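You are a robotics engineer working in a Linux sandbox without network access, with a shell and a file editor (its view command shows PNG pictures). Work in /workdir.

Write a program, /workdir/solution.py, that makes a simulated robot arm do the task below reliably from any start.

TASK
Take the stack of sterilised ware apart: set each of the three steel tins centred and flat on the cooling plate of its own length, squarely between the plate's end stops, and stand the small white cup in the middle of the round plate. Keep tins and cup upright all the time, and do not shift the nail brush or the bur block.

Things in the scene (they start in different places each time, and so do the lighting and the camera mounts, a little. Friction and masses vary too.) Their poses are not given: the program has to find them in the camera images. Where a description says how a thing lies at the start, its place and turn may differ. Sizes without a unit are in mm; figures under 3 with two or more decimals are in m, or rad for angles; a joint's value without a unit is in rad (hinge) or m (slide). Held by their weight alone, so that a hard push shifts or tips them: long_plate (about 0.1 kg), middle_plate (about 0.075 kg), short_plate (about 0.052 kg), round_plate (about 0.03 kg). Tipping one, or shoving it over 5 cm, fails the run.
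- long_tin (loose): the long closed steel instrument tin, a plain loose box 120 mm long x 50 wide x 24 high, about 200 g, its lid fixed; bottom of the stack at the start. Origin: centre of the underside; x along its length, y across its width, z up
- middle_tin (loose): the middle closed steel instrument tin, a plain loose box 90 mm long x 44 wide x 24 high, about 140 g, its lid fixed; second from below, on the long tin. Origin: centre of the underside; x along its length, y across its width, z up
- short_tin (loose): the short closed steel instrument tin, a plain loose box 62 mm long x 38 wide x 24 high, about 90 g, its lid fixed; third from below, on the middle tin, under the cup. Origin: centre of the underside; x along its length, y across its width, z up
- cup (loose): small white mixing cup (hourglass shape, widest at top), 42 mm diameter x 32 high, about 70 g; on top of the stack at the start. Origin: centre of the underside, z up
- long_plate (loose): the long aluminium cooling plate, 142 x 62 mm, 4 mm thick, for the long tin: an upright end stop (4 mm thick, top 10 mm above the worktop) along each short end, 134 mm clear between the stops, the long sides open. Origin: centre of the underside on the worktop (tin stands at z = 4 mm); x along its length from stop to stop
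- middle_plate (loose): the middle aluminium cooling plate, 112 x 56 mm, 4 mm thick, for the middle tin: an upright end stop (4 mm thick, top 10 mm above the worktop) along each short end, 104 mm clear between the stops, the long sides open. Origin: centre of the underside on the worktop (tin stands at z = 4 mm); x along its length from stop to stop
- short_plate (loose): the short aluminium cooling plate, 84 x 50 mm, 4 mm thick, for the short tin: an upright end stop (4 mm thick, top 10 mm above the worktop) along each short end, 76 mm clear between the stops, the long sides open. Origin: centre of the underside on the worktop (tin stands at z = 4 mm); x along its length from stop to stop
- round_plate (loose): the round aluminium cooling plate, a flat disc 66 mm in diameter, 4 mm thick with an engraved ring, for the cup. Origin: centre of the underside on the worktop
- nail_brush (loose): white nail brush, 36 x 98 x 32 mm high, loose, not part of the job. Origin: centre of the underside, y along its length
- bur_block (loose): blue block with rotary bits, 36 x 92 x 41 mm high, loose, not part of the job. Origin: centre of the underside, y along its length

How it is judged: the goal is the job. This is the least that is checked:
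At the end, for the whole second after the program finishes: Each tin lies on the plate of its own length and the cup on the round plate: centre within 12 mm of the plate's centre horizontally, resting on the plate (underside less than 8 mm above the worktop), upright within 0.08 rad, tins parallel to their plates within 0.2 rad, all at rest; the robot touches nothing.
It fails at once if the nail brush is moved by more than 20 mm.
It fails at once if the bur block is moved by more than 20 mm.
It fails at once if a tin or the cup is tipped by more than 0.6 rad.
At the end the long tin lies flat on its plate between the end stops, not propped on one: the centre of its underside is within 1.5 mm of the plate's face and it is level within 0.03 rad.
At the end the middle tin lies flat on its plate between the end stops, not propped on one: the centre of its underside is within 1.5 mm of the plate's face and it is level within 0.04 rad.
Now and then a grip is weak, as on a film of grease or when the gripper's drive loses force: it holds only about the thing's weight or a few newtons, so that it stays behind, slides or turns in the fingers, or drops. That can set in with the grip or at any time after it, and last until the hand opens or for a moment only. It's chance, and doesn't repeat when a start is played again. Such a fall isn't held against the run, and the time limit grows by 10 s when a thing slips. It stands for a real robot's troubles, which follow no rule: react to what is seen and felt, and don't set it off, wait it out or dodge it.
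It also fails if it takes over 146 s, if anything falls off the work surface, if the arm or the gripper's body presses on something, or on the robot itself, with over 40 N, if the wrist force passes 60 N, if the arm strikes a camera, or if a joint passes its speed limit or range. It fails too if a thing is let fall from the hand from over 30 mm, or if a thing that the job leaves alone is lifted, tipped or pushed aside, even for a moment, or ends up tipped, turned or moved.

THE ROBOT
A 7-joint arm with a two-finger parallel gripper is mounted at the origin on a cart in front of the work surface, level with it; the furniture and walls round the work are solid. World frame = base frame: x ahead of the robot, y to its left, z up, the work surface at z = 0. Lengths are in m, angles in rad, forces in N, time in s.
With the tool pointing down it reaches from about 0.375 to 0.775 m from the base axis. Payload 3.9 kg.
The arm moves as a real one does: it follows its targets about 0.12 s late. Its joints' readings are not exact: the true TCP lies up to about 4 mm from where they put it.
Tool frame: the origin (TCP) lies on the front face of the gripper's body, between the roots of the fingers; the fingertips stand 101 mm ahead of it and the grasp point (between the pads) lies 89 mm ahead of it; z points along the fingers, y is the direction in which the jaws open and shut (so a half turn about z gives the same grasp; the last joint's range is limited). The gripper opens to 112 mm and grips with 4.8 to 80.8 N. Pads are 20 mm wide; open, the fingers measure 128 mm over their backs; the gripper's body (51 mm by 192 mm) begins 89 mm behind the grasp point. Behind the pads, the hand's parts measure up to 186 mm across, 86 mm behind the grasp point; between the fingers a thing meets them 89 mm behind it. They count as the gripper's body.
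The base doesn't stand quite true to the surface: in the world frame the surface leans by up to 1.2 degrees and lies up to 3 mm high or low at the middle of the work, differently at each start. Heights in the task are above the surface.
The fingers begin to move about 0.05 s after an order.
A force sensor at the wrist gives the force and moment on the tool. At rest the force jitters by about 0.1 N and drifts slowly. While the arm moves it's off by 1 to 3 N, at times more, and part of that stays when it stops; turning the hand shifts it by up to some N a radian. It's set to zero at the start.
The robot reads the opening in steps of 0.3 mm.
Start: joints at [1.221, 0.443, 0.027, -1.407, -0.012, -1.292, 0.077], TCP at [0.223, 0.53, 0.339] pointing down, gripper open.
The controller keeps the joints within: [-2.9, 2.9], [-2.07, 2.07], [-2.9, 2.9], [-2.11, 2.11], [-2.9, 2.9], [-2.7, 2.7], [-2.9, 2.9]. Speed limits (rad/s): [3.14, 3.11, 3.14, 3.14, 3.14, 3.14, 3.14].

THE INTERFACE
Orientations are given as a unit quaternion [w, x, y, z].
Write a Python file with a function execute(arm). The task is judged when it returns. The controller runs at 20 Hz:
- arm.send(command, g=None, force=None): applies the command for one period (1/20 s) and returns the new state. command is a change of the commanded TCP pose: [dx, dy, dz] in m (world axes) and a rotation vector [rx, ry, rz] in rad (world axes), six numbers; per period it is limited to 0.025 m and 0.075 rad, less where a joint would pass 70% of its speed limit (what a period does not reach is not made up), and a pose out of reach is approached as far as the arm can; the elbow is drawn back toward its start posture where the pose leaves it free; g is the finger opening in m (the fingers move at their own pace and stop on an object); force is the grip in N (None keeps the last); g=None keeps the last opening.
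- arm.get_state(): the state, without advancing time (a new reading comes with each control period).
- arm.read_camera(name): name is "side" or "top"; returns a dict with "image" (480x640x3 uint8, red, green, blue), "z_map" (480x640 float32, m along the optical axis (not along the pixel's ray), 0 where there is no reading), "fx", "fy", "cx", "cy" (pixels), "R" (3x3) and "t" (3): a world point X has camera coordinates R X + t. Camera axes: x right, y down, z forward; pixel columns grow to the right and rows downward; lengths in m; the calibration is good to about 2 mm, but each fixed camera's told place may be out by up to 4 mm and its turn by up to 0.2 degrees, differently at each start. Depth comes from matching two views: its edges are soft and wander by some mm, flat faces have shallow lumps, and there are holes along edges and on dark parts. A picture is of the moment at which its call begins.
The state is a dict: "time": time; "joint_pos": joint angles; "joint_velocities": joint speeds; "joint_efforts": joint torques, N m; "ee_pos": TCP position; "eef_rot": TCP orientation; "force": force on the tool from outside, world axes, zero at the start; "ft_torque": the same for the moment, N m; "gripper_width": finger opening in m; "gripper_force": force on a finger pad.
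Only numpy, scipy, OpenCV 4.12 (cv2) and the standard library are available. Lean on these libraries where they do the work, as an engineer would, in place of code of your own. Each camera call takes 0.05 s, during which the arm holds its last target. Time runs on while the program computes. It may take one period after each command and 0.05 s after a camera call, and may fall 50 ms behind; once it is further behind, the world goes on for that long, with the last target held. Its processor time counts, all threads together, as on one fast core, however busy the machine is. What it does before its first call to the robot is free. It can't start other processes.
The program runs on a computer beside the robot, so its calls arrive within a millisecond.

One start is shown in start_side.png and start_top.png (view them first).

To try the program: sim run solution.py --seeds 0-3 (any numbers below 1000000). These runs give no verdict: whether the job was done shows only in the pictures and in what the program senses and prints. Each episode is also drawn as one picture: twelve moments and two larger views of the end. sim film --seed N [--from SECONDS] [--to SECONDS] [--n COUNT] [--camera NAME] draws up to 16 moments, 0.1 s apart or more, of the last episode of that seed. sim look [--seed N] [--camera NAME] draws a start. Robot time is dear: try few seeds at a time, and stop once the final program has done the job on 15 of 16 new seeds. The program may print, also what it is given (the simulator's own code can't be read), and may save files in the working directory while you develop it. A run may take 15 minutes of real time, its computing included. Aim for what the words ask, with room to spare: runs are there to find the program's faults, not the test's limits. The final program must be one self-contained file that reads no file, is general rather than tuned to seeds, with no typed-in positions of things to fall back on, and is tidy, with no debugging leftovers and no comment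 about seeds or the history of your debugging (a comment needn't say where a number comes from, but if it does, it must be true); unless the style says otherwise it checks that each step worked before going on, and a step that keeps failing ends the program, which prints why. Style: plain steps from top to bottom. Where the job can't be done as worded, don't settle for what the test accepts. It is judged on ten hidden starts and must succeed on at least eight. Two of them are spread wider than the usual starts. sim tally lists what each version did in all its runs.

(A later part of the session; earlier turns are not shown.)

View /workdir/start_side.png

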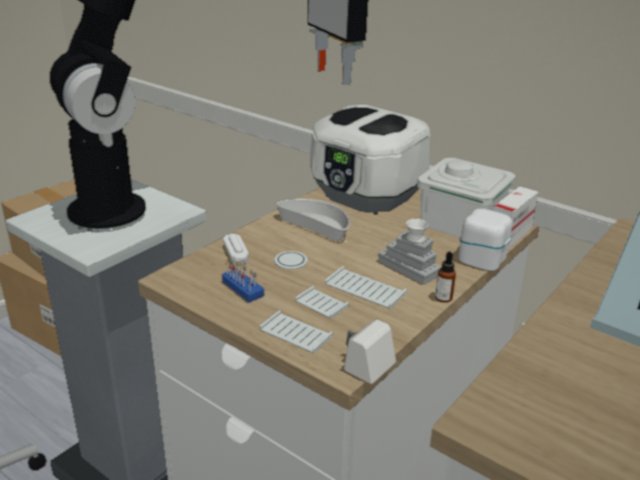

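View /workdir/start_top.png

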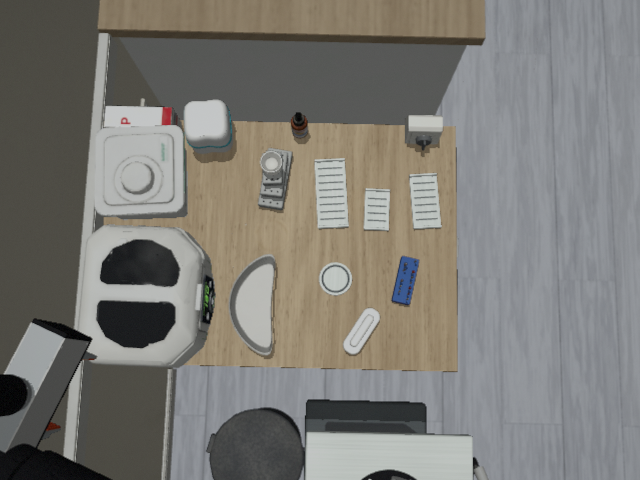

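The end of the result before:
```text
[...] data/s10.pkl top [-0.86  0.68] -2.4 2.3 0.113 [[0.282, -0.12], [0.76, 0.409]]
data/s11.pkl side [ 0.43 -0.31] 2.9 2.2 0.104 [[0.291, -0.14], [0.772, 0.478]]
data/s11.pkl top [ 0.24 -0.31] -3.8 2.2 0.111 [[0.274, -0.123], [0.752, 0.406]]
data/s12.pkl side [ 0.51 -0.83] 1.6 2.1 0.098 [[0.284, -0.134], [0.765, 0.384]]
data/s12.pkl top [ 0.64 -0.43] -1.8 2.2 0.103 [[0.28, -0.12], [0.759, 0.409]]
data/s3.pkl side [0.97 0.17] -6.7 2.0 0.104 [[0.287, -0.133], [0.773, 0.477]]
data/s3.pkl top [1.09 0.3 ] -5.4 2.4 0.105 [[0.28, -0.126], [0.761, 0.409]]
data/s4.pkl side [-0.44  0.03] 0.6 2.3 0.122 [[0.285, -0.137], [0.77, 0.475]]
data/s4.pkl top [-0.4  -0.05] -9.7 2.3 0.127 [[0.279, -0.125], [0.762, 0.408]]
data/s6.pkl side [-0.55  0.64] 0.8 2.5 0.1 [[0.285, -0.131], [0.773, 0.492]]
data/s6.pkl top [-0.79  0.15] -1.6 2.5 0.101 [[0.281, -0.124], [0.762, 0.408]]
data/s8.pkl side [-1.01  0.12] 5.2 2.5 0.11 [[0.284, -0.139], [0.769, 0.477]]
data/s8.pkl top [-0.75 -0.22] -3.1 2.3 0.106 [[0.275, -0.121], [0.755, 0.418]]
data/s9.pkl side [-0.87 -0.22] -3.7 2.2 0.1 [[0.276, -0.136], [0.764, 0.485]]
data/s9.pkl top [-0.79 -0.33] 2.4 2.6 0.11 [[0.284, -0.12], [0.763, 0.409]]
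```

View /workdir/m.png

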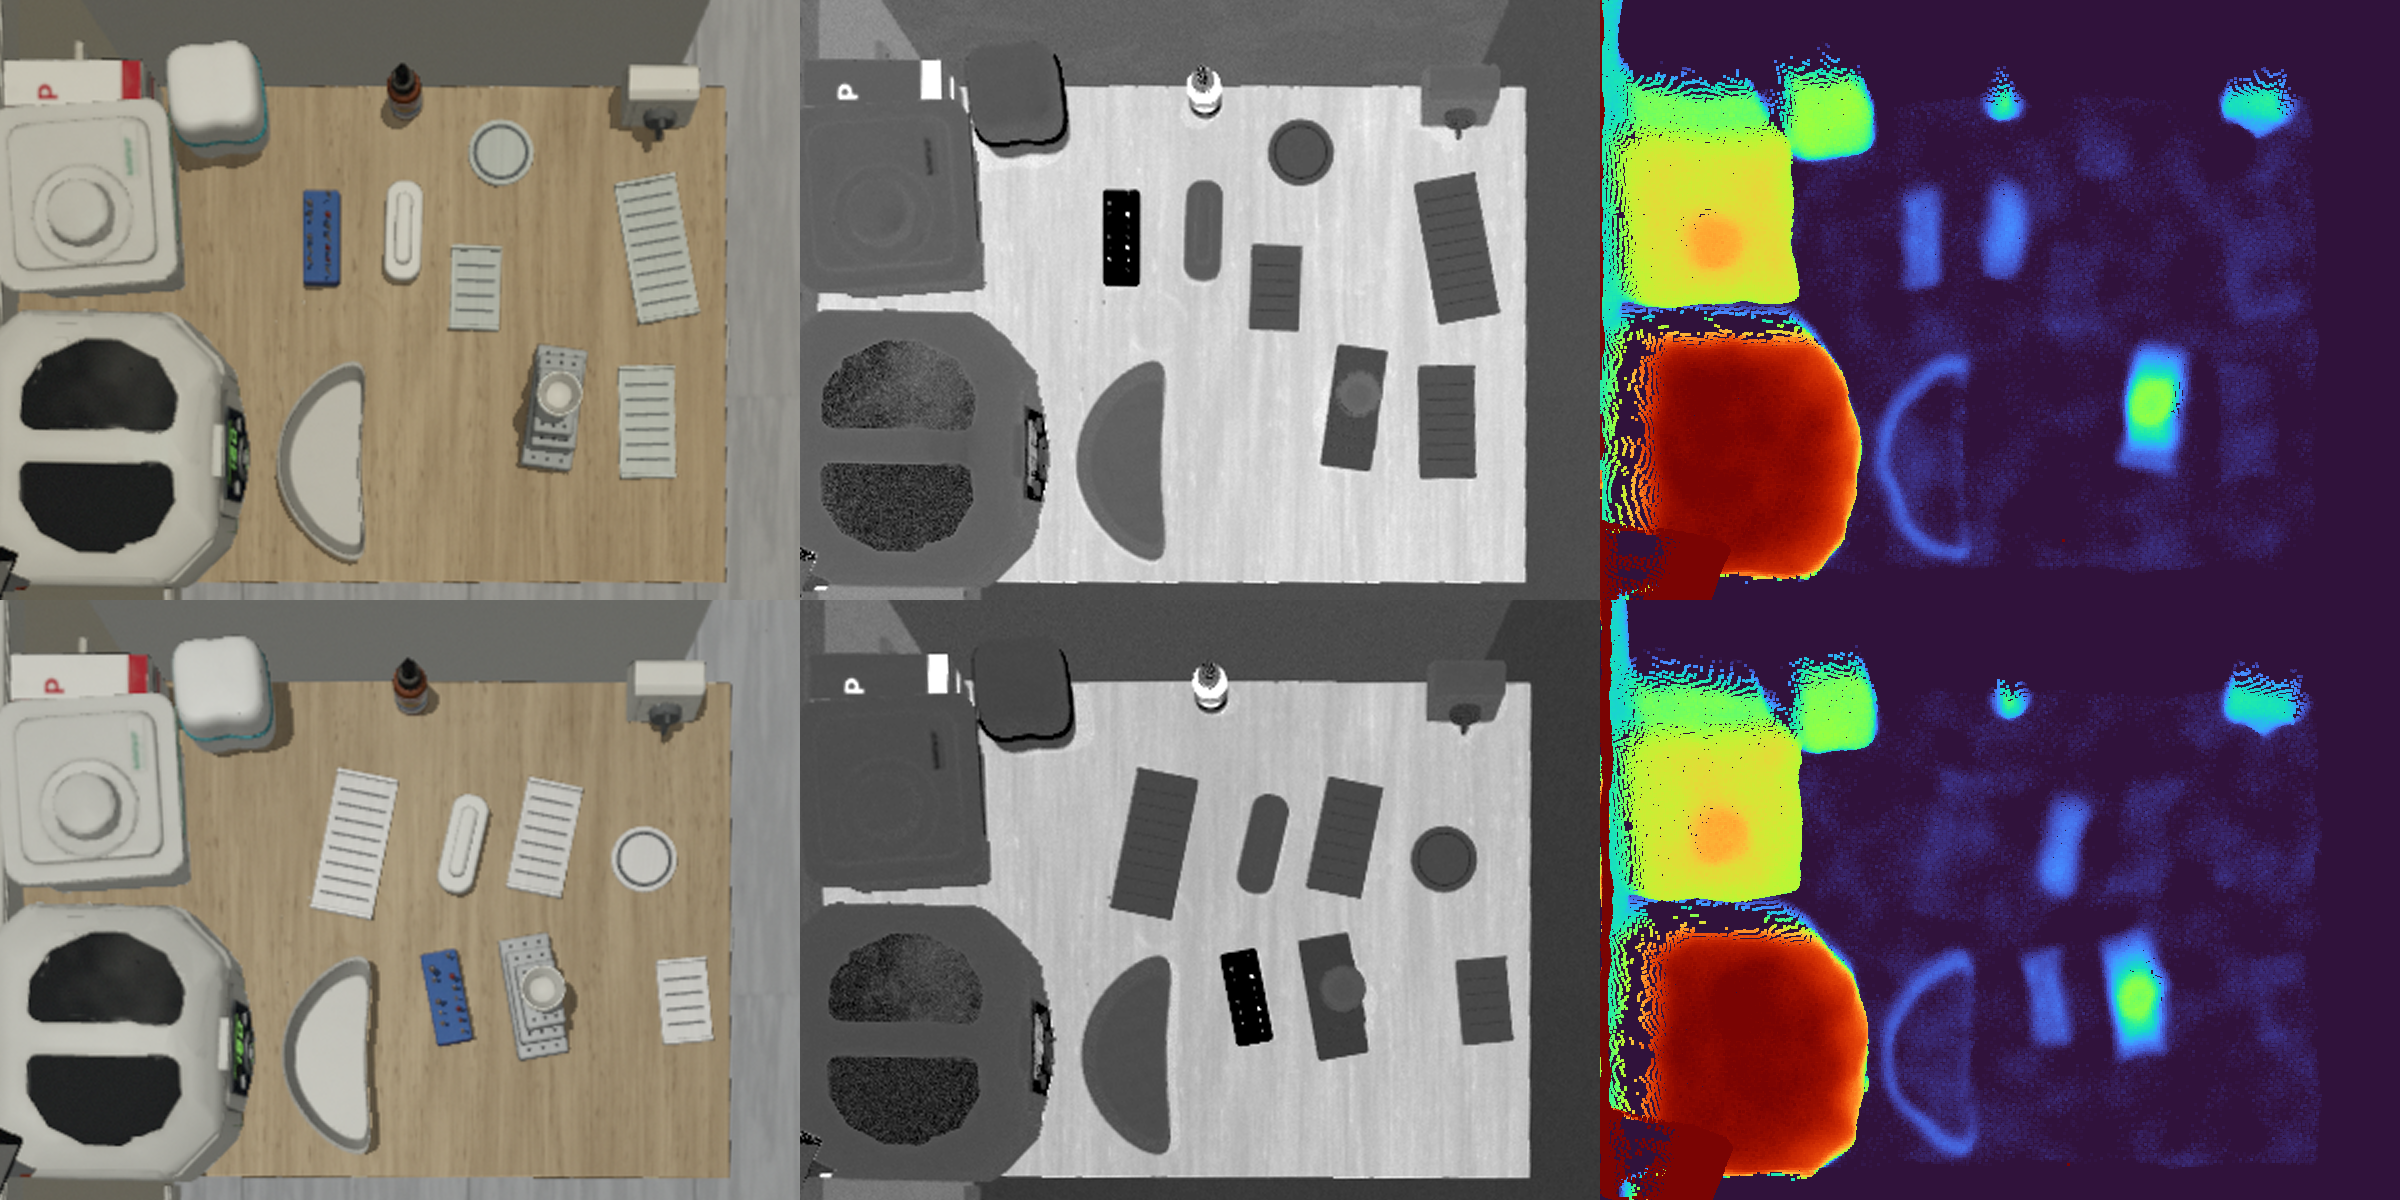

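```bash
cd /workdir; cat > exp1.py <<'E'
import pickle,numpy as np
from scipy.spatial.transform import Rotation as Rot
def down(yaw,pitch=0): return Rot.from_euler('z',yaw)*Rot.from_euler('y',pitch)*Rot.from_euler('x',np.pi)
def execute(arm):
    log=[];pics=[]
    def send(c,**k):
        s=arm.send(c,**k);log.append(s);return s
    def pose():
        s=arm.get_state();q=s['eef_rot'];return np.array(s['ee_pos']),Rot.from_quat([*q[1:],q[0]])
    def move(tip,R,g=None):
        p0,R0=pose();p=np.array(tip)-R.apply([0,0,.101]);rv=(R*R0.inv()).as_rotvec()
        n=int(max(np.linalg.norm(p-p0)/.018,np.linalg.norm(rv)/.05)*1.57)+6
        for d in np.diff(.5-.5*np.cos(np.linspace(0,np.pi,n+1))): send(np.r_[(p-p0)*d,rv*d],g=g)
        e=[]
        for i in range(10):
            s=send(np.zeros(6));e.append(np.linalg.norm(pose()[0]-p)*1000)
        print(round(s['time'],2),np.round(e,1),np.round((pose()[0]-p)*1000,1),round((pose()[1]*R.inv()).magnitude(),4),s['joint_pos'].round(2),s['force'].round(1),s['gripper_width'])
    def pic(): pics.append((arm.get_state(),arm.read_camera('top'),arm.read_camera('side')))
    p,R=pose();print(R.as_euler('ZYX'))
    move([.3,.35,.26],R)
    move([.42,-.25,.2],down(0));pic()
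    move([.55,.12,.17],down(0),g=.0);pic()
    move([.55,.12,.06],down(0));pic()
    for i in range(200):
        s=send([0,0,-.002 if i<20 else -.0005,0,0,0])
        if i==25:f0=s['force'][2]
        if i>25 and s['force'][2]-f0>4:break
    for i in range(8):send(np.zeros(6))
    for s in log[-18:]:print(round(s['ee_pos'][2]*1000-101,2),s['force'].round(1))
    pic()
    move([.55,.12,.15],down(0))
    move([.55,.12,.15],down(0,-.6),g=.05);pic()
    move([.55,.12,.15],down(0,-.9),g=.05);pic()
    move([.55,.12,.15],down(1.2),g=.11);pic()
    move([.55,.12,.15],down(-1.2),g=.11);pic()
    move([.73,-.05,.15],down(0),g=.11);pic()
    move([.36,-.05,.15],down(0),g=.11);pic()
    pickle.dump((log,pics),open('data/e1.pkl','wb'))
E
sim run exp1.py --seeds 0; python3 -c "
import pickle,cv2,numpy as np
log,p=pickle.load(open('data/e1.pkl','rb'))
T=[k[1]['image'][...,::-1] for k in p];S=[k[2]['image'][...,::-1] for k in p]
cv2.imwrite('m.png',np.vstack([np.hstack(T[:3]),np.hstack([S[3],T[4],T[5]]),np.hstack([S[6],T[8],T[9]])]))"
```

View /workdir/m.png

```text
seed 0: ran (31.3 s)
  peaks (forces smoothed over 0.04 s; joint_speed as a share of its limit): {'wrist_N': 20.33, 'joint_speed': 0.69}
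  printed:
    [ 1.17204410e+00  1.44094080e-03 -3.14151131e+00]
    1.65 [2.4 1.3 0.9 0.8 0.8 0.8 1.  1.1 1.3 1.5] [ 1.1 -0.9  0.5] 0.0034 [ 1.02  0.22 -0.1  -1.67  0.02 -1.25 -0.25] [0.3 0.2 0.1] 0.11220000000000001
    5.1 [3.5 2.7 2.1 1.7 1.5 1.7 1.9 1.7 1.4 1.1] [ 0.4  0.8 -0.5] 0.0041 [-0.17  0.4  -0.38 -1.64  0.16 -1.13 -0.6 ] [ 6.5 -6.7 -0.5] 0.11220000000000001
    7.7 [2.8 1.6 1.2 1.  1.1 1.5 2.  2.5 2.8 2.7] [-0.8  2.5  0. ] 0.0044 [ 0.34  0.49 -0.07 -1.53  0.04 -1.12  0.26] [ 7.1 -6.5 -0.3] 0.00051
    9.05 [4.7 3.  2.5 2.4 2.2 2.1 2.  1.9 1.8 1.7] [-0.2 -1.7 -0.1] 0.0021 [ 0.31  0.61 -0.05 -1.65  0.04 -0.88  0.25] [ 6.6 -7.1  0. ] 0.00051
    7.4 [ 6.8 -6.6 -0.1]
    6.89 [ 6.6 -6.6 -0. ]
    6.39 [ 6.9 -6.6  0.3]
    5.89 [ 6.8 -6.9  0. ]
    5.35 [ 7.1 -7.1  0.1]
    4.88 [ 7.  -6.7  0.1]
    4.36 [ 6.9 -7.   0.1]
    3.87 [ 7.3 -6.9 -0.2]
    3.35 [ 7.6 -6.9  0. ]
    3.28 [ 4.6 -5.9 13.7]
    3.3 [ 4.3 -6.1 14. ]
    3.27 [ 4.1 -6.2 14.3]
    3.26 [ 3.9 -6.2 15.1]
    3.27 [ 3.6 -6.2 15.8]
    3.22 [ 3.2 -6.2 16.4]
    3.26 [ 2.7 -6.2 16.9]
    3.28 [ 2.6 -6.3 17.5]
    3.27 [ 2.1 -6.3 18.2]
    13.9 [8.9 6.1 4.8 4.1 3.7 3.4 3.  2.7 2.4 2.1] [-0.2 -0.2 -2.1] 0.0007 [ 0.29  0.5  -0.02 -1.57  0.01 -1.07  0.28] [ 6.7 -6.7  0. ] 0.00051
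    15.6 [5.7 5.3 4.9 4.4 3.8 3.1 2.6 2.1 1.7 1.4] [ 0.5 -0.1  1.3] 0.0021 [ 0.91  0.41 -0.58 -2.1  -0.11 -0.14  0.54] [ 6.  -7.2  5. ] 0.049980000000000004
    16.95 [16.4 17.  17.3 17.4 17.4 17.6 17.7 18.  18.3 18.5] [14.1  3.5 11.4] 0.1332 [ 0.88  0.4  -0.56 -2.11  1.17  0.08 -0.77] [ 5.2 -7.   6. ] 0.049980000000000004
    20.0 [4.5 4.6 5.  5.4 5.4 4.7 3.6 2.8 2.5 2.7] [-1.9 -1.  -1.6] 0.0059 [ 0.51  0.59 -0.35 -1.5   0.21 -1.1  -1.08] [-0.4  0.3 -0. ] 0.109905
    24.65 [0.3 0.4 0.3 0.3 0.3 0.3 0.2 0.3 0.3 0.3] [-0.1 -0.2 -0.1] 0.0018 [ 0.49  0.58 -0.32 -1.5   0.19 -1.1   1.33] [  3.2 -16.1   0.2] 0.109905
    27.4 [3.5 2.6 1.8 1.4 1.  0.9 0.7 0.6 0.5 0.5] [ 0.2 -0.5  0.1] 0.0012 [-0.09  0.83  0.16 -0.96 -0.12 -1.36  0.05] [ 7.2 -6.6 -0.1] 0.109905
    29.9 [1.9 0.8 0.5 0.6 0.7 0.6 0.6 0.5 0.5 0.4] [-0.1  0.4 -0.2] 0.0012 [ 0.09  0.15 -0.13 -2.09  0.02 -0.91 -0.05] [ 7.  -6.4 -0.4] 0.109905
seed 0 drawn, picture: /workdir/pics/film_11_0.png
1 run
```

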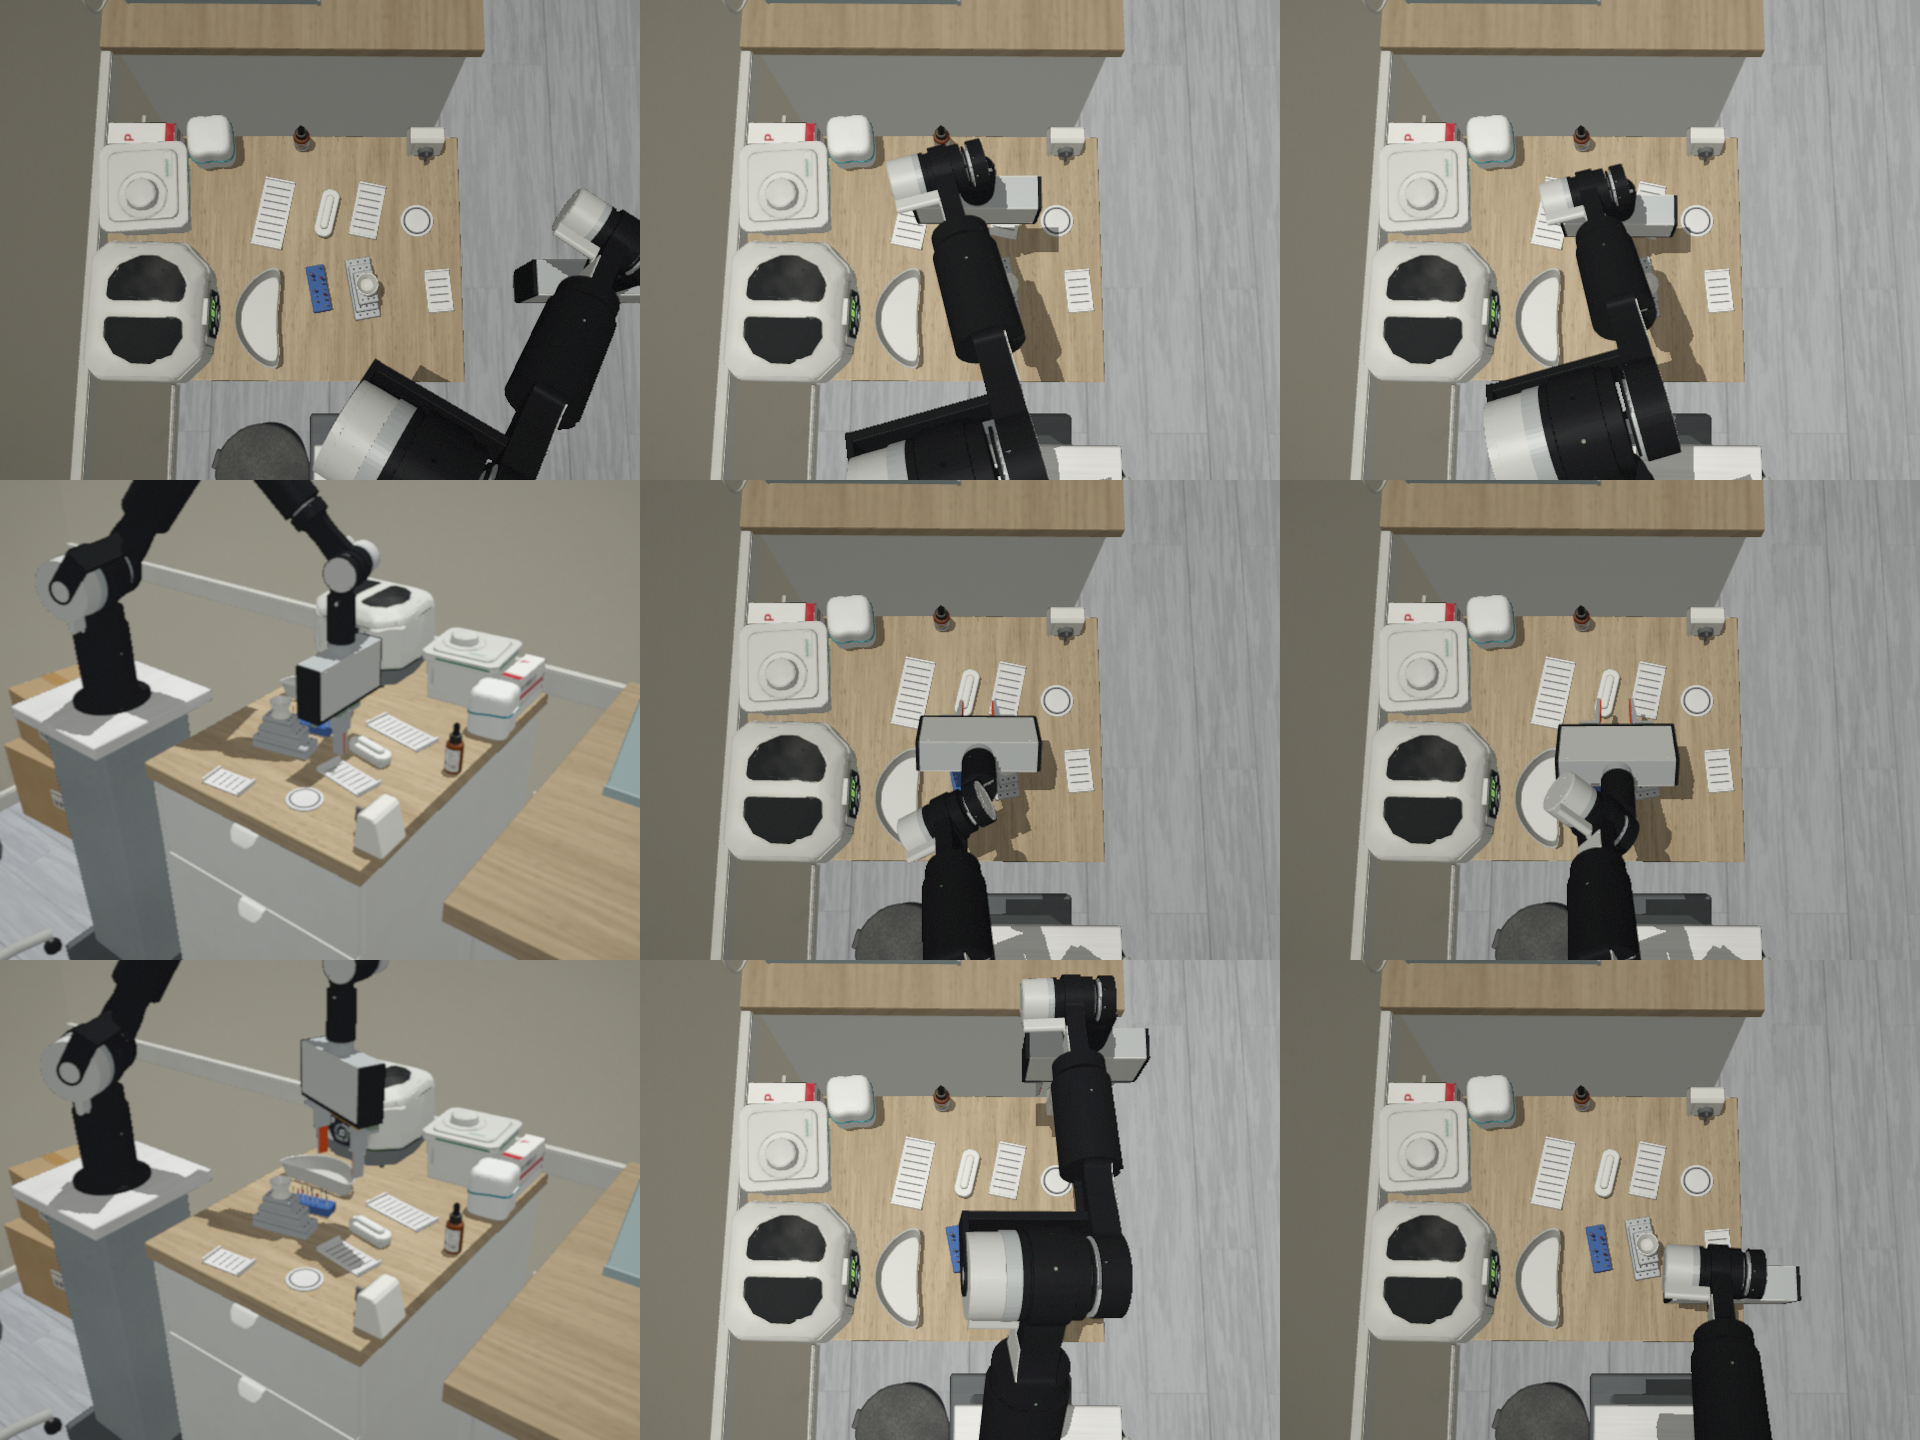

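```bash
cd /workdir; cat > v4.py <<'E'
import pickle,cv2,numpy as np,itertools
from scipy.spatial.transform import Rotation as Rot
log,p=pickle.load(open('data/e1.pkl','rb'))
def proj(c,X):
    p=X@c['R'].T+c['t'];return np.stack([p[...,0]/p[...,2]*c['fx']+c['cx'],p[...,1]/p[...,2]*c['fy']+c['cy']],-1)
o=[]
for k,ci in((1,1),(3,1),(4,1),(6,1),(7,1),(3,2),(6,2),(7,2)):
    s=p[k][0];c=p[k][ci];q=s['eef_rot'];R=Rot.from_quat([*q[1:],q[0]])
    V=np.array(list(itertools.product((-.0255,.0255),(-.096,.096),(0,-.09))))
    V=np.r_[V,[[x,y*s['gripper_width']/2,.101] for x in(-.01,.01) for y in(-1,1)]]
    uv=proj(c,R.apply(V)+s['ee_pos']);u,v=proj(c,s['ee_pos']).astype(int);u-=80;v-=80
    im=cv2.copyMakeBorder(c['image'],100,100,100,100,0)
    im=cv2.resize(im[v+100:v+260,u+100:u+260,::-1],None,fx=3,fy=3,interpolation=cv2.INTER_CUBIC)
    for a in uv:cv2.circle(im,tuple(((a-[u,v]+.5)*3).astype(int)),2,(0,255,0),-1)
    o.append(im)
cv2.imwrite('m.png',np.vstack([np.hstack(o[:4]),np.hstack(o[4:])]))
print(np.array([[s['time'],*s['ee_pos']*1000,*s['force']] for s in log[20:105:2]]).round(2))
E
python3 v4.py
```

View /workdir/m.png

```bash
cd /workdir; for s in $(seq 13 50); do sim look --seed $s --camera top >/dev/null 2>&1; done; python3 -c "
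import cv2,glob,numpy as np
fs=[f for f in ['pics/look_%d.png'%i for i in range(13,51)] if glob.glob(f)];print(len(fs))
im=[cv2.putText(cv2.imread(f)[100:400,140:480].copy(),f[10:-4],(5,20),0,.7,(0,0,255),2) for f in fs]
im+= [im[0]*0]*(-len(im)%6)
cv2.imwrite('m2.png',np.vstack([np.hstack(im[i:i+6]) for i in range(0,len(im),6)]))"
```

View /workdir/m2.png

```text
[[ 1.0500e+00  2.9365e+02  3.6507e+02  3.6073e+02  1.1000e-01 -3.6000e-01
   2.5000e-01]
 [ 1.1500e+00  2.9808e+02  3.5486e+02  3.6187e+02  6.4000e-01 -5.7000e-01
  -1.7000e-01]
 [ 1.2500e+00  2.9988e+02  3.5082e+02  3.6203e+02  1.1000e-01 -3.3000e-01
  -9.0000e-02]
 [ 1.3500e+00  3.0033e+02  3.5028e+02  3.6179e+02 -5.0000e-02  9.0000e-02
  -1.1000e-01]
 [ 1.4500e+00  3.0056e+02  3.4997e+02  3.6166e+02 -1.0000e-01  4.0000e-02
   4.0000e-02]
 [ 1.5500e+00  3.0082e+02  3.4961e+02  3.6160e+02 -6.0000e-02  2.4000e-01
   3.0000e-02]
 [ 1.6500e+00  3.0114e+02  3.4922e+02  3.6148e+02  3.5000e-01  1.7000e-01
   1.2000e-01]
 [ 1.7500e+00  3.0082e+02  3.4946e+02  3.6126e+02  3.3000e-01  7.4000e-01
  -5.2000e-01]
 [ 1.8500e+00  3.0069e+02  3.4832e+02  3.6115e+02  5.6000e-01  5.2000e-01
  -2.7000e-01]
 [ 1.9500e+00  3.0063e+02  3.4476e+02  3.6061e+02  9.2000e-01  6.5000e-01
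  -3.7000e-01]
 [ 2.0500e+00  3.0166e+02  3.3742e+02  3.5982e+02  9.1000e-01  1.0400e+00
  -8.0000e-02]
 [ 2.1500e+00  3.0486e+02  3.2496e+02  3.5886e+02 -3.6000e-01  1.2300e+00
  -6.7000e-01]
 [ 2.2500e+00  3.0811e+02  3.0992e+02  3.5751e+02  8.9000e-01  3.4000e-01
   8.7000e-01]
 [ 2.3500e+00  3.1172e+02  2.9230e+02  3.5583e+02  9.8000e-01  3.5000e-01
  -7.3000e-01]
 [ 2.4500e+00  3.1587e+02  2.7198e+02  3.5384e+02  9.4000e-01  1.1500e+00
  -4.7000e-01]
 [ 2.5500e+00  3.2042e+02  2.4922e+02  3.5158e+02  1.3200e+00  1.0000e-02
  -2.0000e-02]
 [ 2.6500e+00  3.2542e+02  2.2428e+02  3.4909e+02  2.3700e+00 -3.1000e-01
   1.4000e-01]
 [ 2.7500e+00  3.3076e+02  1.9748e+02  3.4643e+02  3.2200e+00  8.9000e-01
  -1.5300e+00]
 [ 2.8500e+00  3.3637e+02  1.6892e+02  3.4361e+02  3.3100e+00 -1.9700e+00
   8.2000e-01]
 [ 2.9500e+00  3.4218e+02  1.3922e+02  3.4064e+02  4.0300e+00 -8.2000e-01
   8.2000e-01]
 [ 3.0500e+00  3.4819e+02  1.0843e+02  3.3775e+02  3.4700e+00 -2.6900e+00
   1.2000e+00]
 [ 3.1500e+00  3.5406e+02  7.6820e+01  3.3630e+02  4.4500e+00 -1.5400e+00
  -3.3000e-01]
 [ 3.2500e+00  3.5937e+02  4.4760e+01  3.3337e+02  4.9500e+00 -2.6900e+00
   9.9000e-01]
 [ 3.3500e+00  3.6346e+02  1.2950e+01  3.2862e+02  3.9400e+00 -4.6000e+00
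  -9.0000e-02]
 [ 3.4500e+00  3.6945e+02 -1.8050e+01  3.2541e+02  4.6000e+00 -3.1400e+00
   1.4000e+00]
 [ 3.5500e+00  3.7539e+02 -4.8330e+01  3.2239e+02  6.1700e+00 -4.8000e+00
  -1.4800e+00]
 [ 3.6500e+00  3.8113e+02 -7.7550e+01  3.1952e+02  4.8800e+00 -4.1600e+00
  -9.6000e-01]
 [ 3.7500e+00  3.8661e+02 -1.0538e+02  3.1680e+02  6.0100e+00 -4.4800e+00
  -4.5000e-01]
 [ 3.8500e+00  3.9158e+02 -1.3191e+02  3.1431e+02  7.6000e+00 -5.0200e+00
   2.4000e-01]
 [ 3.9500e+00  3.9562e+02 -1.5808e+02  3.1241e+02  6.3200e+00 -5.0000e+00
  -6.3000e-01]
 [ 4.0500e+00  3.9998e+02 -1.8082e+02  3.1045e+02  6.8600e+00 -5.9500e+00
   2.4000e-01]
 [ 4.1500e+00  4.0402e+02 -2.0019e+02  3.0866e+02  7.1100e+00 -7.0700e+00
  -5.0000e-01]
 [ 4.2500e+00  4.0704e+02 -2.1668e+02  3.0707e+02  7.0600e+00 -7.4800e+00
   6.4000e-01]
 [ 4.3500e+00  4.0957e+02 -2.3019e+02  3.0578e+02  6.9000e+00 -7.4400e+00
  -1.0700e+00]
 [ 4.4500e+00  4.1154e+02 -2.4051e+02  3.0477e+02  7.1600e+00 -6.6900e+00
  -7.1000e-01]
 [ 4.5500e+00  4.1447e+02 -2.4618e+02  3.0363e+02  7.3800e+00 -6.4600e+00
  -2.7000e-01]
 [ 4.6500e+00  4.1721e+02 -2.4827e+02  3.0229e+02  7.1300e+00 -6.8800e+00
  -3.3000e-01]
 [ 4.7500e+00  4.1821e+02 -2.4893e+02  3.0128e+02  6.5400e+00 -7.1000e+00
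   2.6000e-01]
 [ 4.8500e+00  4.1929e+02 -2.4893e+02  3.0019e+02  6.8600e+00 -7.0000e+00
  -2.8000e-01]
 [ 4.9500e+00  4.2024e+02 -2.4907e+02  2.9940e+02  7.0100e+00 -6.4900e+00
  -4.2000e-01]
 [ 5.0500e+00  4.2078e+02 -2.4924e+02  3.0012e+02  6.8000e+00 -6.7800e+00
  -1.6000e-01]
 [ 5.2500e+00  4.1939e+02 -2.4875e+02  3.0105e+02  6.6600e+00 -7.3000e+00
   8.0000e-02]
 [ 5.3500e+00  4.1891e+02 -2.4804e+02  3.0106e+02  6.7100e+00 -7.1500e+00
   3.3000e-01]]
```

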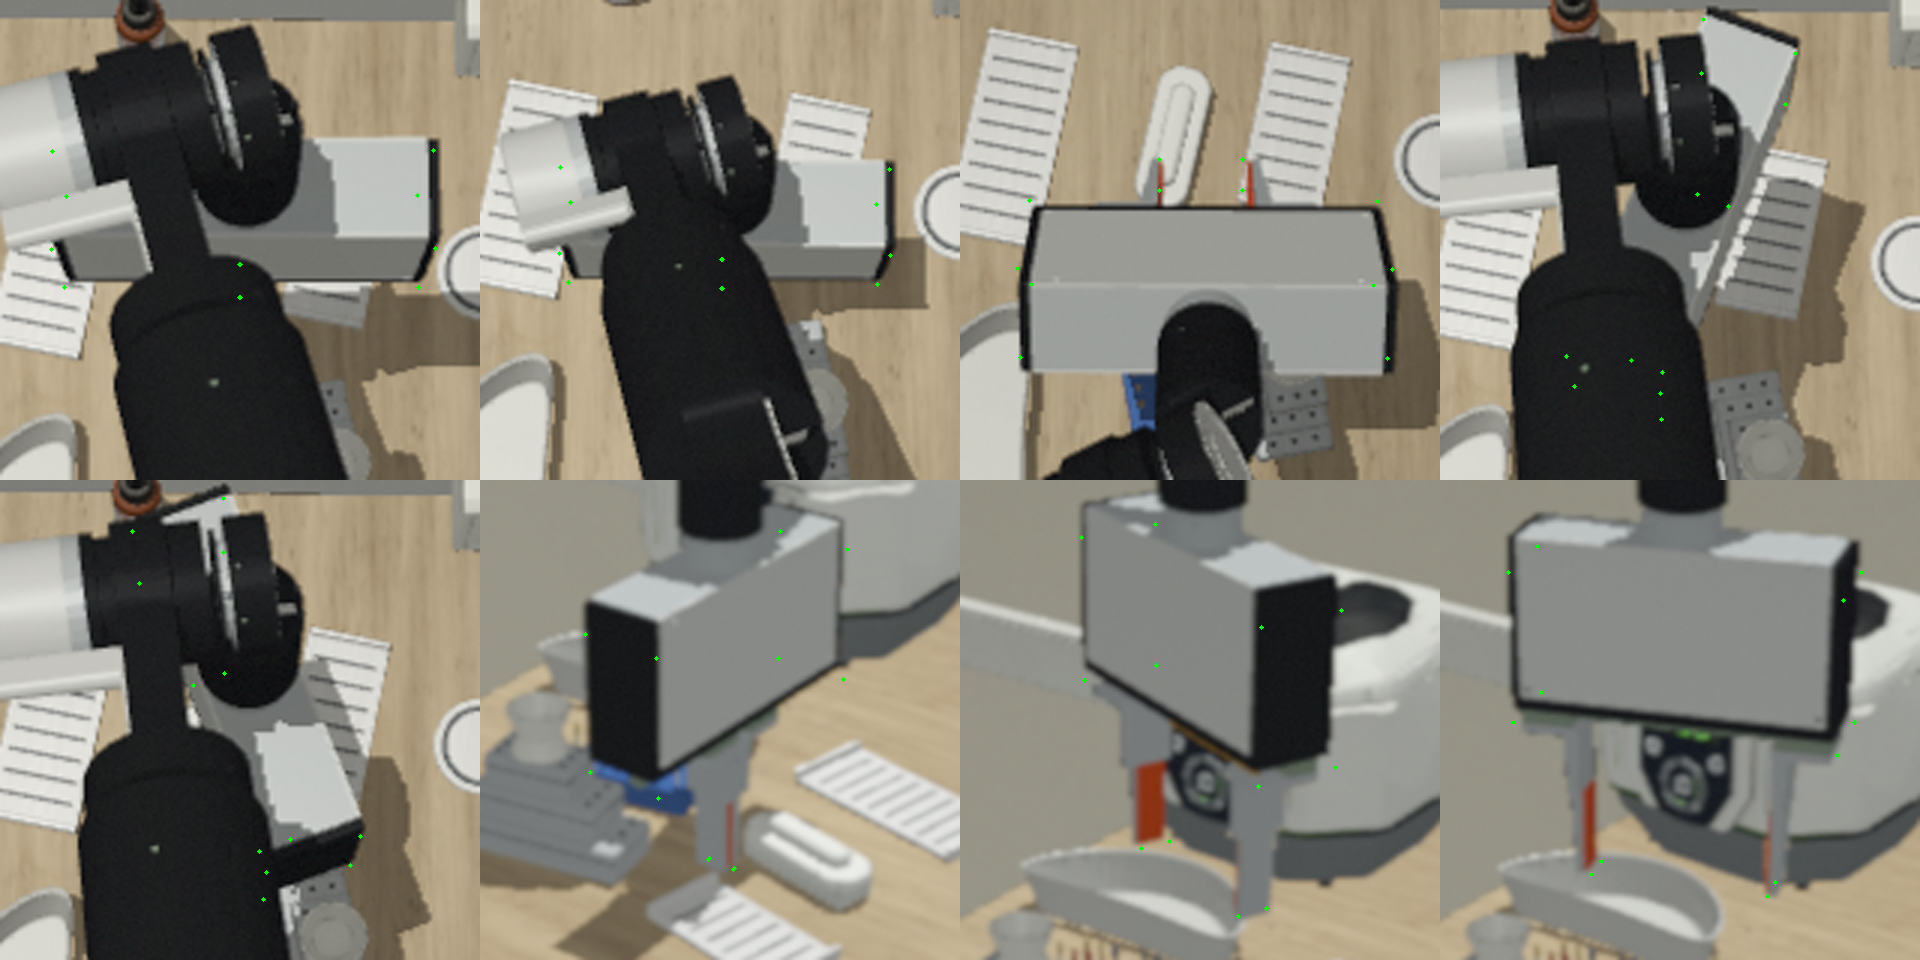

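```text
33
```

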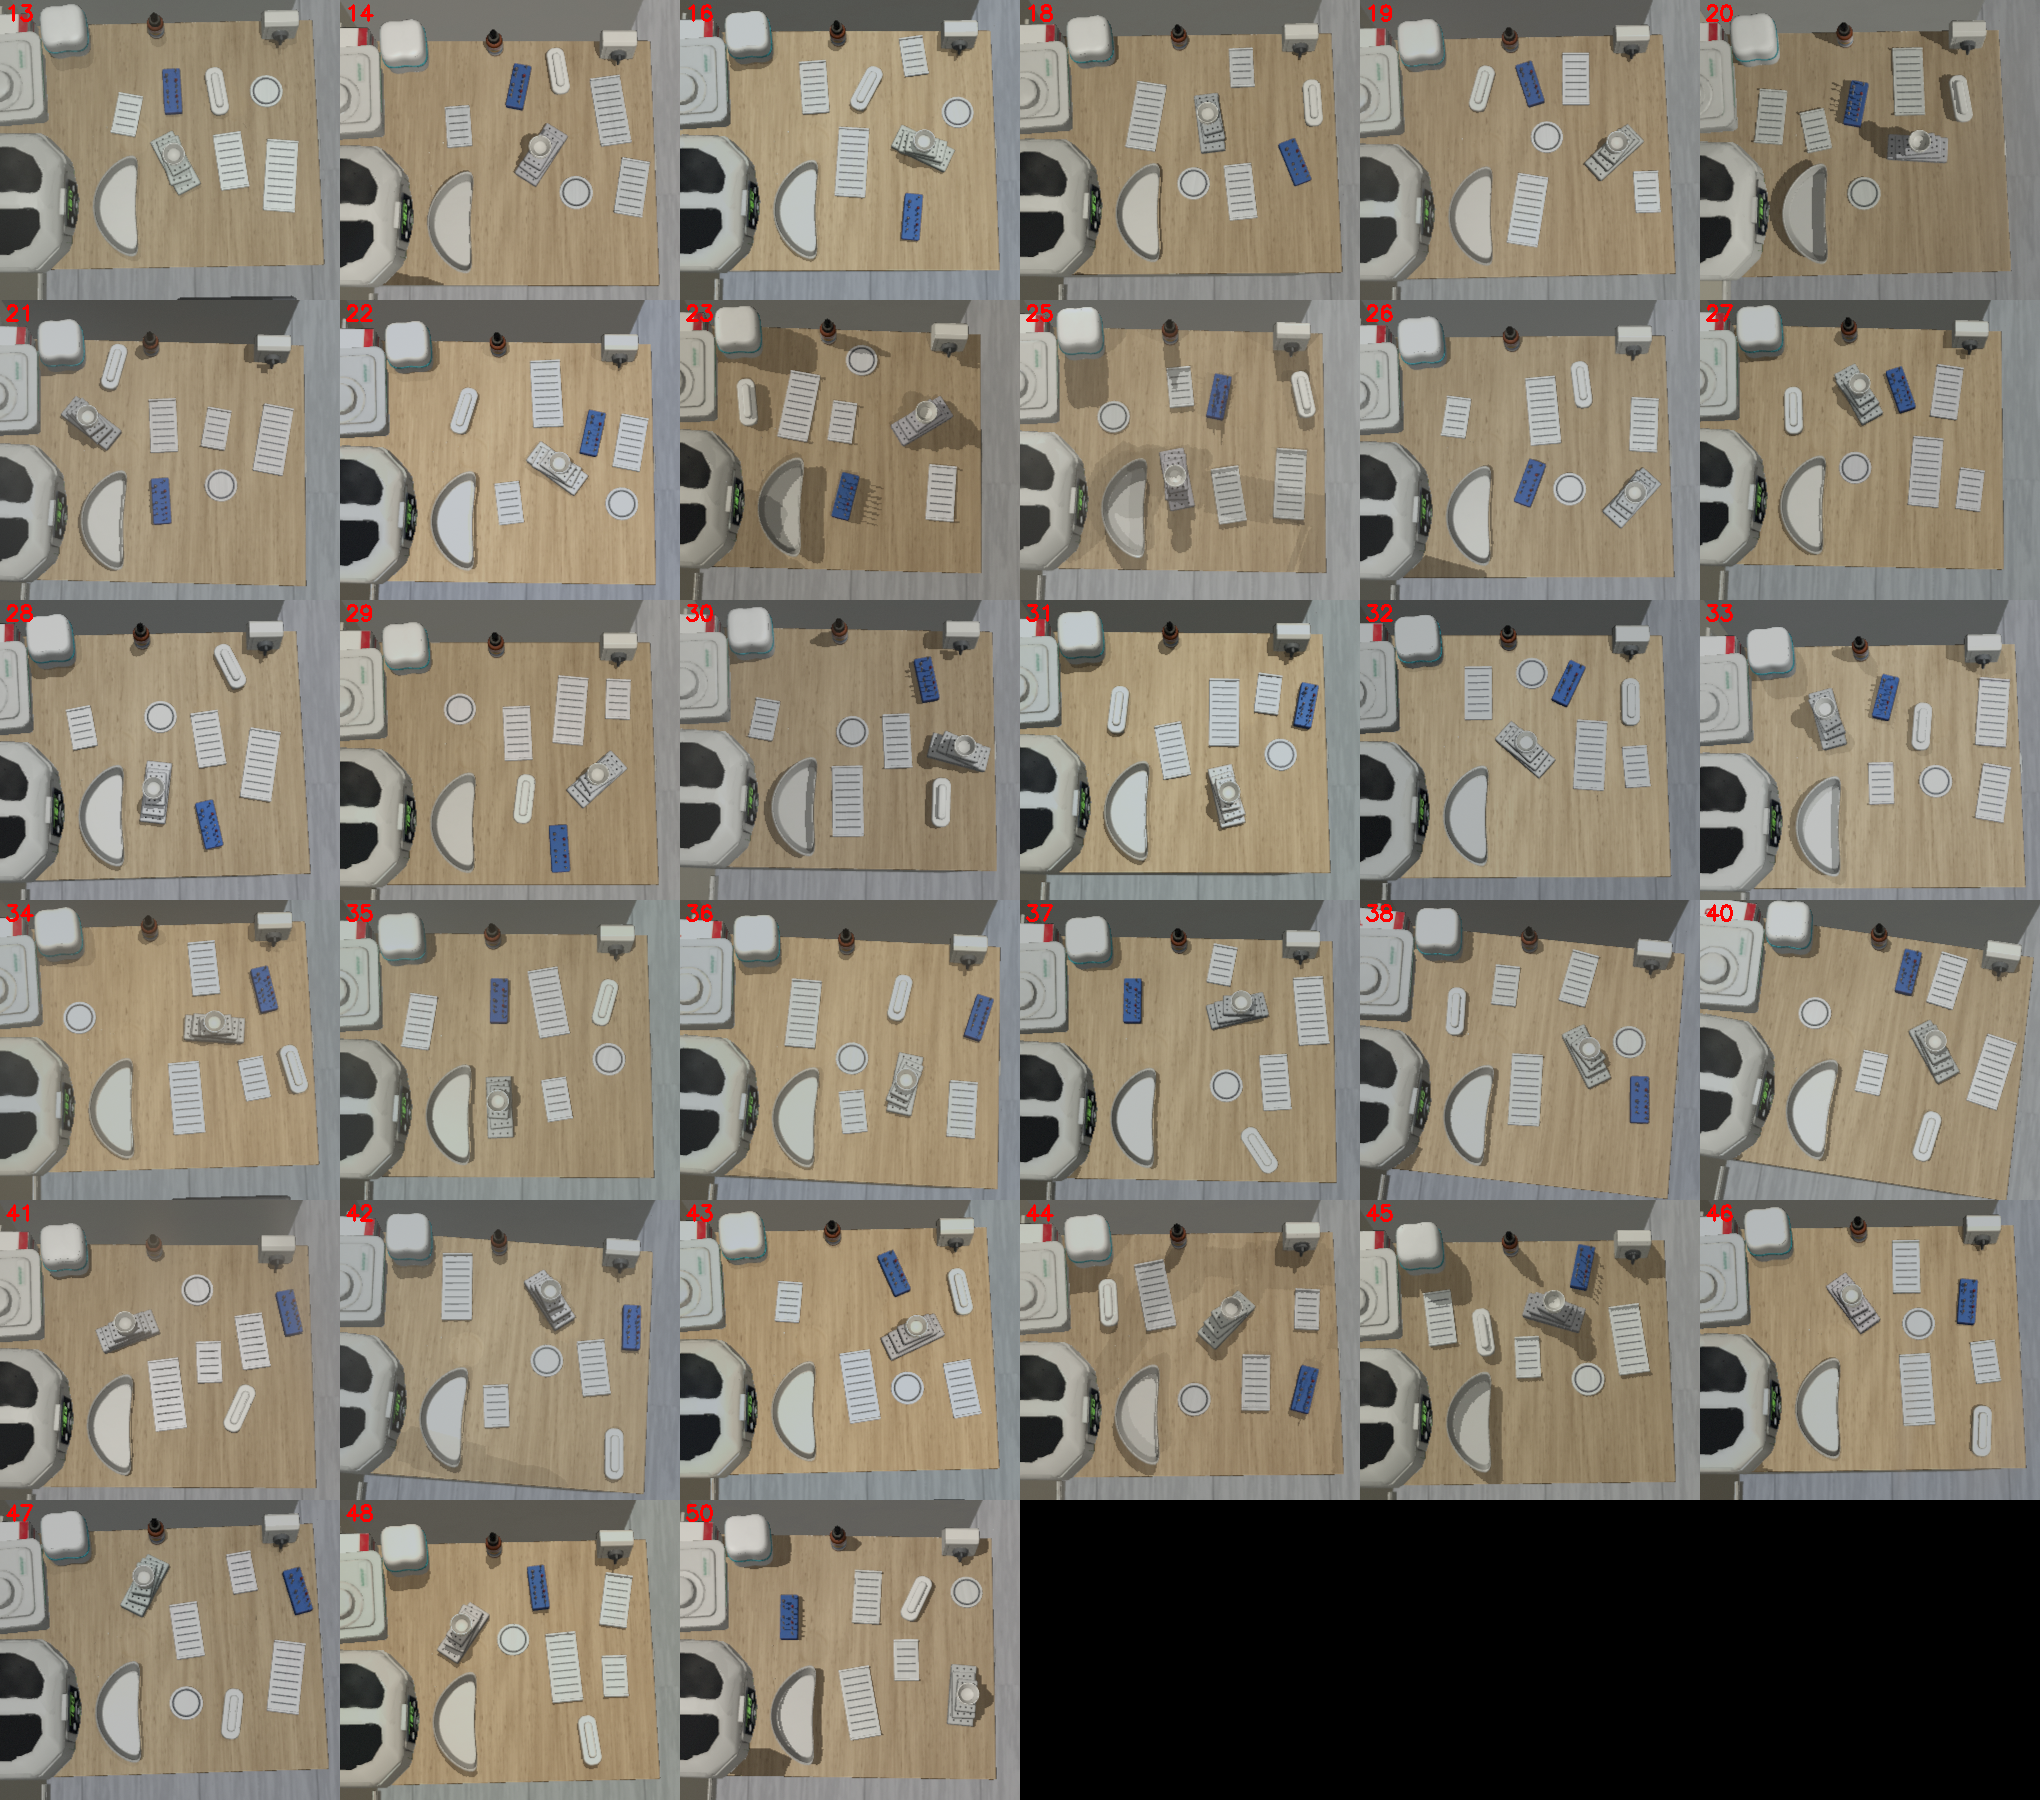

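```bash
cd /workdir; cat > v5.py <<'E'
import pickle,cv2,numpy as np,itertools
from scipy.spatial.transform import Rotation as Rot
from scipy.optimize import least_squares
log,p=pickle.load(open('data/e1.pkl','rb'))
def proj(c,X):
    p=X@c['R'].T+c['t'];return np.stack([p[...,0]/p[...,2]*c['fx']+c['cx'],p[...,1]/p[...,2]*c['fy']+c['cy']],-1)
# corners clicked in the zoomed montage: (picture, camera, tile, tile xy, corner signs)
obs=[(1,1,0,(438,139),(1,1,1)),(1,1,0,(440,237),(-1,1,1)),(1,1,0,(420,281),(-1,1,0)),(1,1,0,(69,280),(-1,-1,0)),
(3,1,1,(894,161),(1,1,1)),(3,1,1,(895,247),(-1,1,1)),(3,1,1,(881,280),(-1,1,0)),(3,1,1,(573,278),(-1,-1,0)),
(4,1,2,(1033,206),(1,-1,0)),(4,1,2,(1380,206),(1,1,0)),(4,1,2,(1019,285),(1,-1,1)),(4,1,2,(1394,285),(1,1,1)),(4,1,2,(1022,372),(-1,-1,1)),(4,1,2,(1394,373),(-1,1,1)),
(6,1,3,(1709,6),(1,1,1)),(6,1,3,(1800,42),(-1,1,1)),
(3,2,5,(587,601),(-1,1,1)),(3,2,5,(659,621),(1,1,1)),(3,2,5,(657,782),(1,1,0)),(3,2,5,(843,521),(1,-1,1)),(3,2,5,(840,664),(1,-1,0)),
(6,2,6,(1082,503),(-1,-1,1)),(6,2,6,(1085,665),(-1,-1,0)),(6,2,6,(1254,590),(-1,1,1)),(6,2,6,(1254,771),(-1,1,0)),(6,2,6,(1336,575),(1,1,1))]
def res(x):
    r=[]
    for k,ci,t,xy,sg in obs:
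        s=p[k][0];c=p[k][ci];q=s['eef_rot'];R=Rot.from_quat([*q[1:],q[0]])
        u,v=proj(c,s['ee_pos']).astype(int)-80
        uv=(np.array(xy)-[480*(t%4),480*(t//4)]+.5)/3-.5+[u,v]
        r.append(proj(c,R.apply([sg[0]*x[0],sg[1]*x[1],-x[2] if sg[2] else -x[3]])+s['ee_pos'])+x[2+2*ci:4+2*ci]-uv)
    return np.ravel(r)
r=least_squares(res,[.0255,.096,.11,0,0,0,0,0]);print(r.x.round(4),r.fun.round(1).reshape(-1,2).tolist())
E
python3 v5.py
cat > exp2.py <<'E'
import numpy as np
from scipy.spatial.transform import Rotation as Rot
def execute(arm):
    ref=[np.array(arm.get_state()['ee_pos'])]*5
    def step(p,gain,g=None):
        s=arm.get_state()
        e=.6*ref[-3]+.4*ref[-4]-s['ee_pos']
        arm.send(np.r_[p-ref[-1]+gain*np.clip(e,-.004,.004),0,0,0],g=g);ref.append(p)
        return (arm.get_state()['ee_pos']-p)*1000
    def move(p,v,gain):
        p0=ref[-1];p=np.array(p);n=int(np.linalg.norm(p-p0)/v*20*1.57)+6
        return [step(p0+(p-p0)*f,gain) for f in (.5-.5*np.cos(np.linspace(0,np.pi,n+1)))[1:]]
    move([.45,.2,.36],.35,0)
    np.set_printoptions(linewidth=250,suppress=True)
    for gain in (0,.12,.25):
      for a in ([.6,.0],[.48,.2]):
        move([*a,.31],.35,gain)
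        e=move([*a,.24],.12,gain)[-6:]+[step(ref[-1],gain) for _ in range(14)]+[step(ref[-1]-[0,0,.001],gain) for _ in range(16)]
        print(gain);print(np.array(e)[::2].T.round(1))
    for g in(.07,.05,.07):print([round(arm.send(np.zeros(6),g=g)['gripper_width']*1000) for _ in range(12)])
E
sim run exp2.py --seeds 0
```

```text
[ 0.0251  0.0946  0.1092  0.0088  1.2418 -0.4111 -0.5861 -0.462 ] [[-0.2, -0.1], [-0.1, 0.2], [0.3, 0.1], [0.2, 0.6], [-0.2, -0.2], [-0.2, -0.3], [-0.4, -0.3], [0.2, -0.2], [0.3, -0.1], [-0.3, 0.3], [0.6, -0.4], [0.7, -0.0], [0.5, 0.1], [-0.7, 0.2], [-0.5, 0.5], [-0.2, -0.2], [-0.8, 0.1], [-1.6, 0.9], [-0.1, 0.0], [0.4, -0.5], [-0.2, 0.7], [-0.5, 0.2], [-0.3, 0.2], [1.8, -0.3], [0.5, -0.9], [0.8, -0.5]]
seed 0: ran (29.75 s)
  peaks (forces smoothed over 0.04 s; joint_speed as a share of its limit): {'wrist_N': 1.35, 'joint_speed': 0.2}
  printed:
    0
    [[ 0.1  0.1  0.1  0.1  0.1  0.2  0.1  0.1  0.   0.   0.1  0.1  0.1  0.1  0.2  0.3  0.3  0.4]
     [ 0.2  0.2  0.2  0.2  0.2  0.2  0.2  0.2  0.2  0.2  0.1  0.2  0.1  0.2  0.2  0.2  0.2  0.2]
     [ 7.6  5.6  3.4  1.2  0.5  0.1 -0.3 -0.7 -1.1 -1.4 -0.7  0.6  1.5  2.5  3.4  4.3  5.3  6.1]]
    0
    [[ 0.1  0.1  0.1  0.1  0.1  0.1  0.1  0.  -0.  -0.  -0.2  0.3  0.7  0.4  0.3  0.2  0.2  0.1]
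     [ 0.1  0.1  0.1  0.1  0.1  0.2  0.2  0.1  0.1  0.1 -0.   0.3  0.4  0.3  0.2  0.2  0.2  0.2]
     [ 7.7  5.7  3.4  1.2  0.7  0.7  0.7  0.7  0.7  0.8  1.3  2.6  3.1  2.8  2.8  2.7  2.8  2.8]]
    0.12
    [[-0.2 -0.2 -0.2 -0.1 -0.   0.1  0.   0.  -0.  -0.  -0.   0.1  0.1  0.  -0.  -0.1 -0.  -0. ]
     [-0.1 -0.  -0.1 -0.  -0.  -0.  -0.   0.   0.   0.  -0.   0.  -0.  -0.   0.  -0.  -0.  -0. ]
     [ 7.4  5.7  3.5  1.3  0.7  0.5  0.3  0.1 -0.1 -0.2  0.7  2.3  3.2  3.   2.5  2.2  2.1  2.2]]
    0.12
    [[ 0.1  0.1 -0.  -0.   0.1  0.1  0.  -0.1 -0.1 -0.2 -0.3  0.1  0.7  0.4  0.1 -0.  -0.1 -0.1]
     [-0.2 -0.1 -0.   0.   0.1  0.   0.   0.  -0.  -0.1 -0.1  0.1  0.3  0.2  0.1 -0.  -0.  -0.1]
     [ 6.8  5.2  3.1  1.1  0.5  0.5  0.4  0.2  0.  -0.1  0.7  2.1  2.7  2.5  2.3  2.3  2.3  2.3]]
    0.25
    [[-0.1  0.   0.   0.   0.1  0.1  0.1  0.  -0.   0.   0.1 -0.1 -0.1 -0.1 -0.  -0.1 -0.   0. ]
     [ 0.3  0.3 -0.1 -0.4 -0.3 -0.1  0.1  0.1  0.1 -0.  -0.  -0.  -0.1 -0.   0.1  0.  -0.  -0. ]
     [ 8.1  6.4  3.9  1.5  0.5  0.3  0.  -0.2 -0.3 -0.4  0.5  2.2  3.3  3.2  2.5  2.   1.8  2. ]]
    0.25
    [[-0.7 -0.4 -0.1  0.   0.1  0.1  0.1 -0.  -0.1 -0.2 -0.3 -0.1  0.6  0.4  0.1 -0.2 -0.2 -0.1]
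     [ 0.2  0.4  0.2  0.  -0.  -0.  -0.   0.   0.  -0.  -0.1 -0.2  0.2  0.3  0.1 -0.1 -0.1 -0. ]
     [ 7.4  6.2  4.1  1.6  0.6  0.2  0.1 -0.1 -0.2 -0.3  0.7  2.   2.7  2.7  2.4  2.3  2.3  2.4]]
    [112, 109, 104, 98, 93, 86, 80, 74, 71, 70, 70, 70]
    [70, 67, 62, 56, 52, 51, 50, 50, 50, 50, 50, 50]
    [50, 53, 58, 63, 68, 69, 70, 70, 70, 70, 70, 70]
seed 0 drawn, picture: /workdir/pics/film_12_0.png
1 run
```

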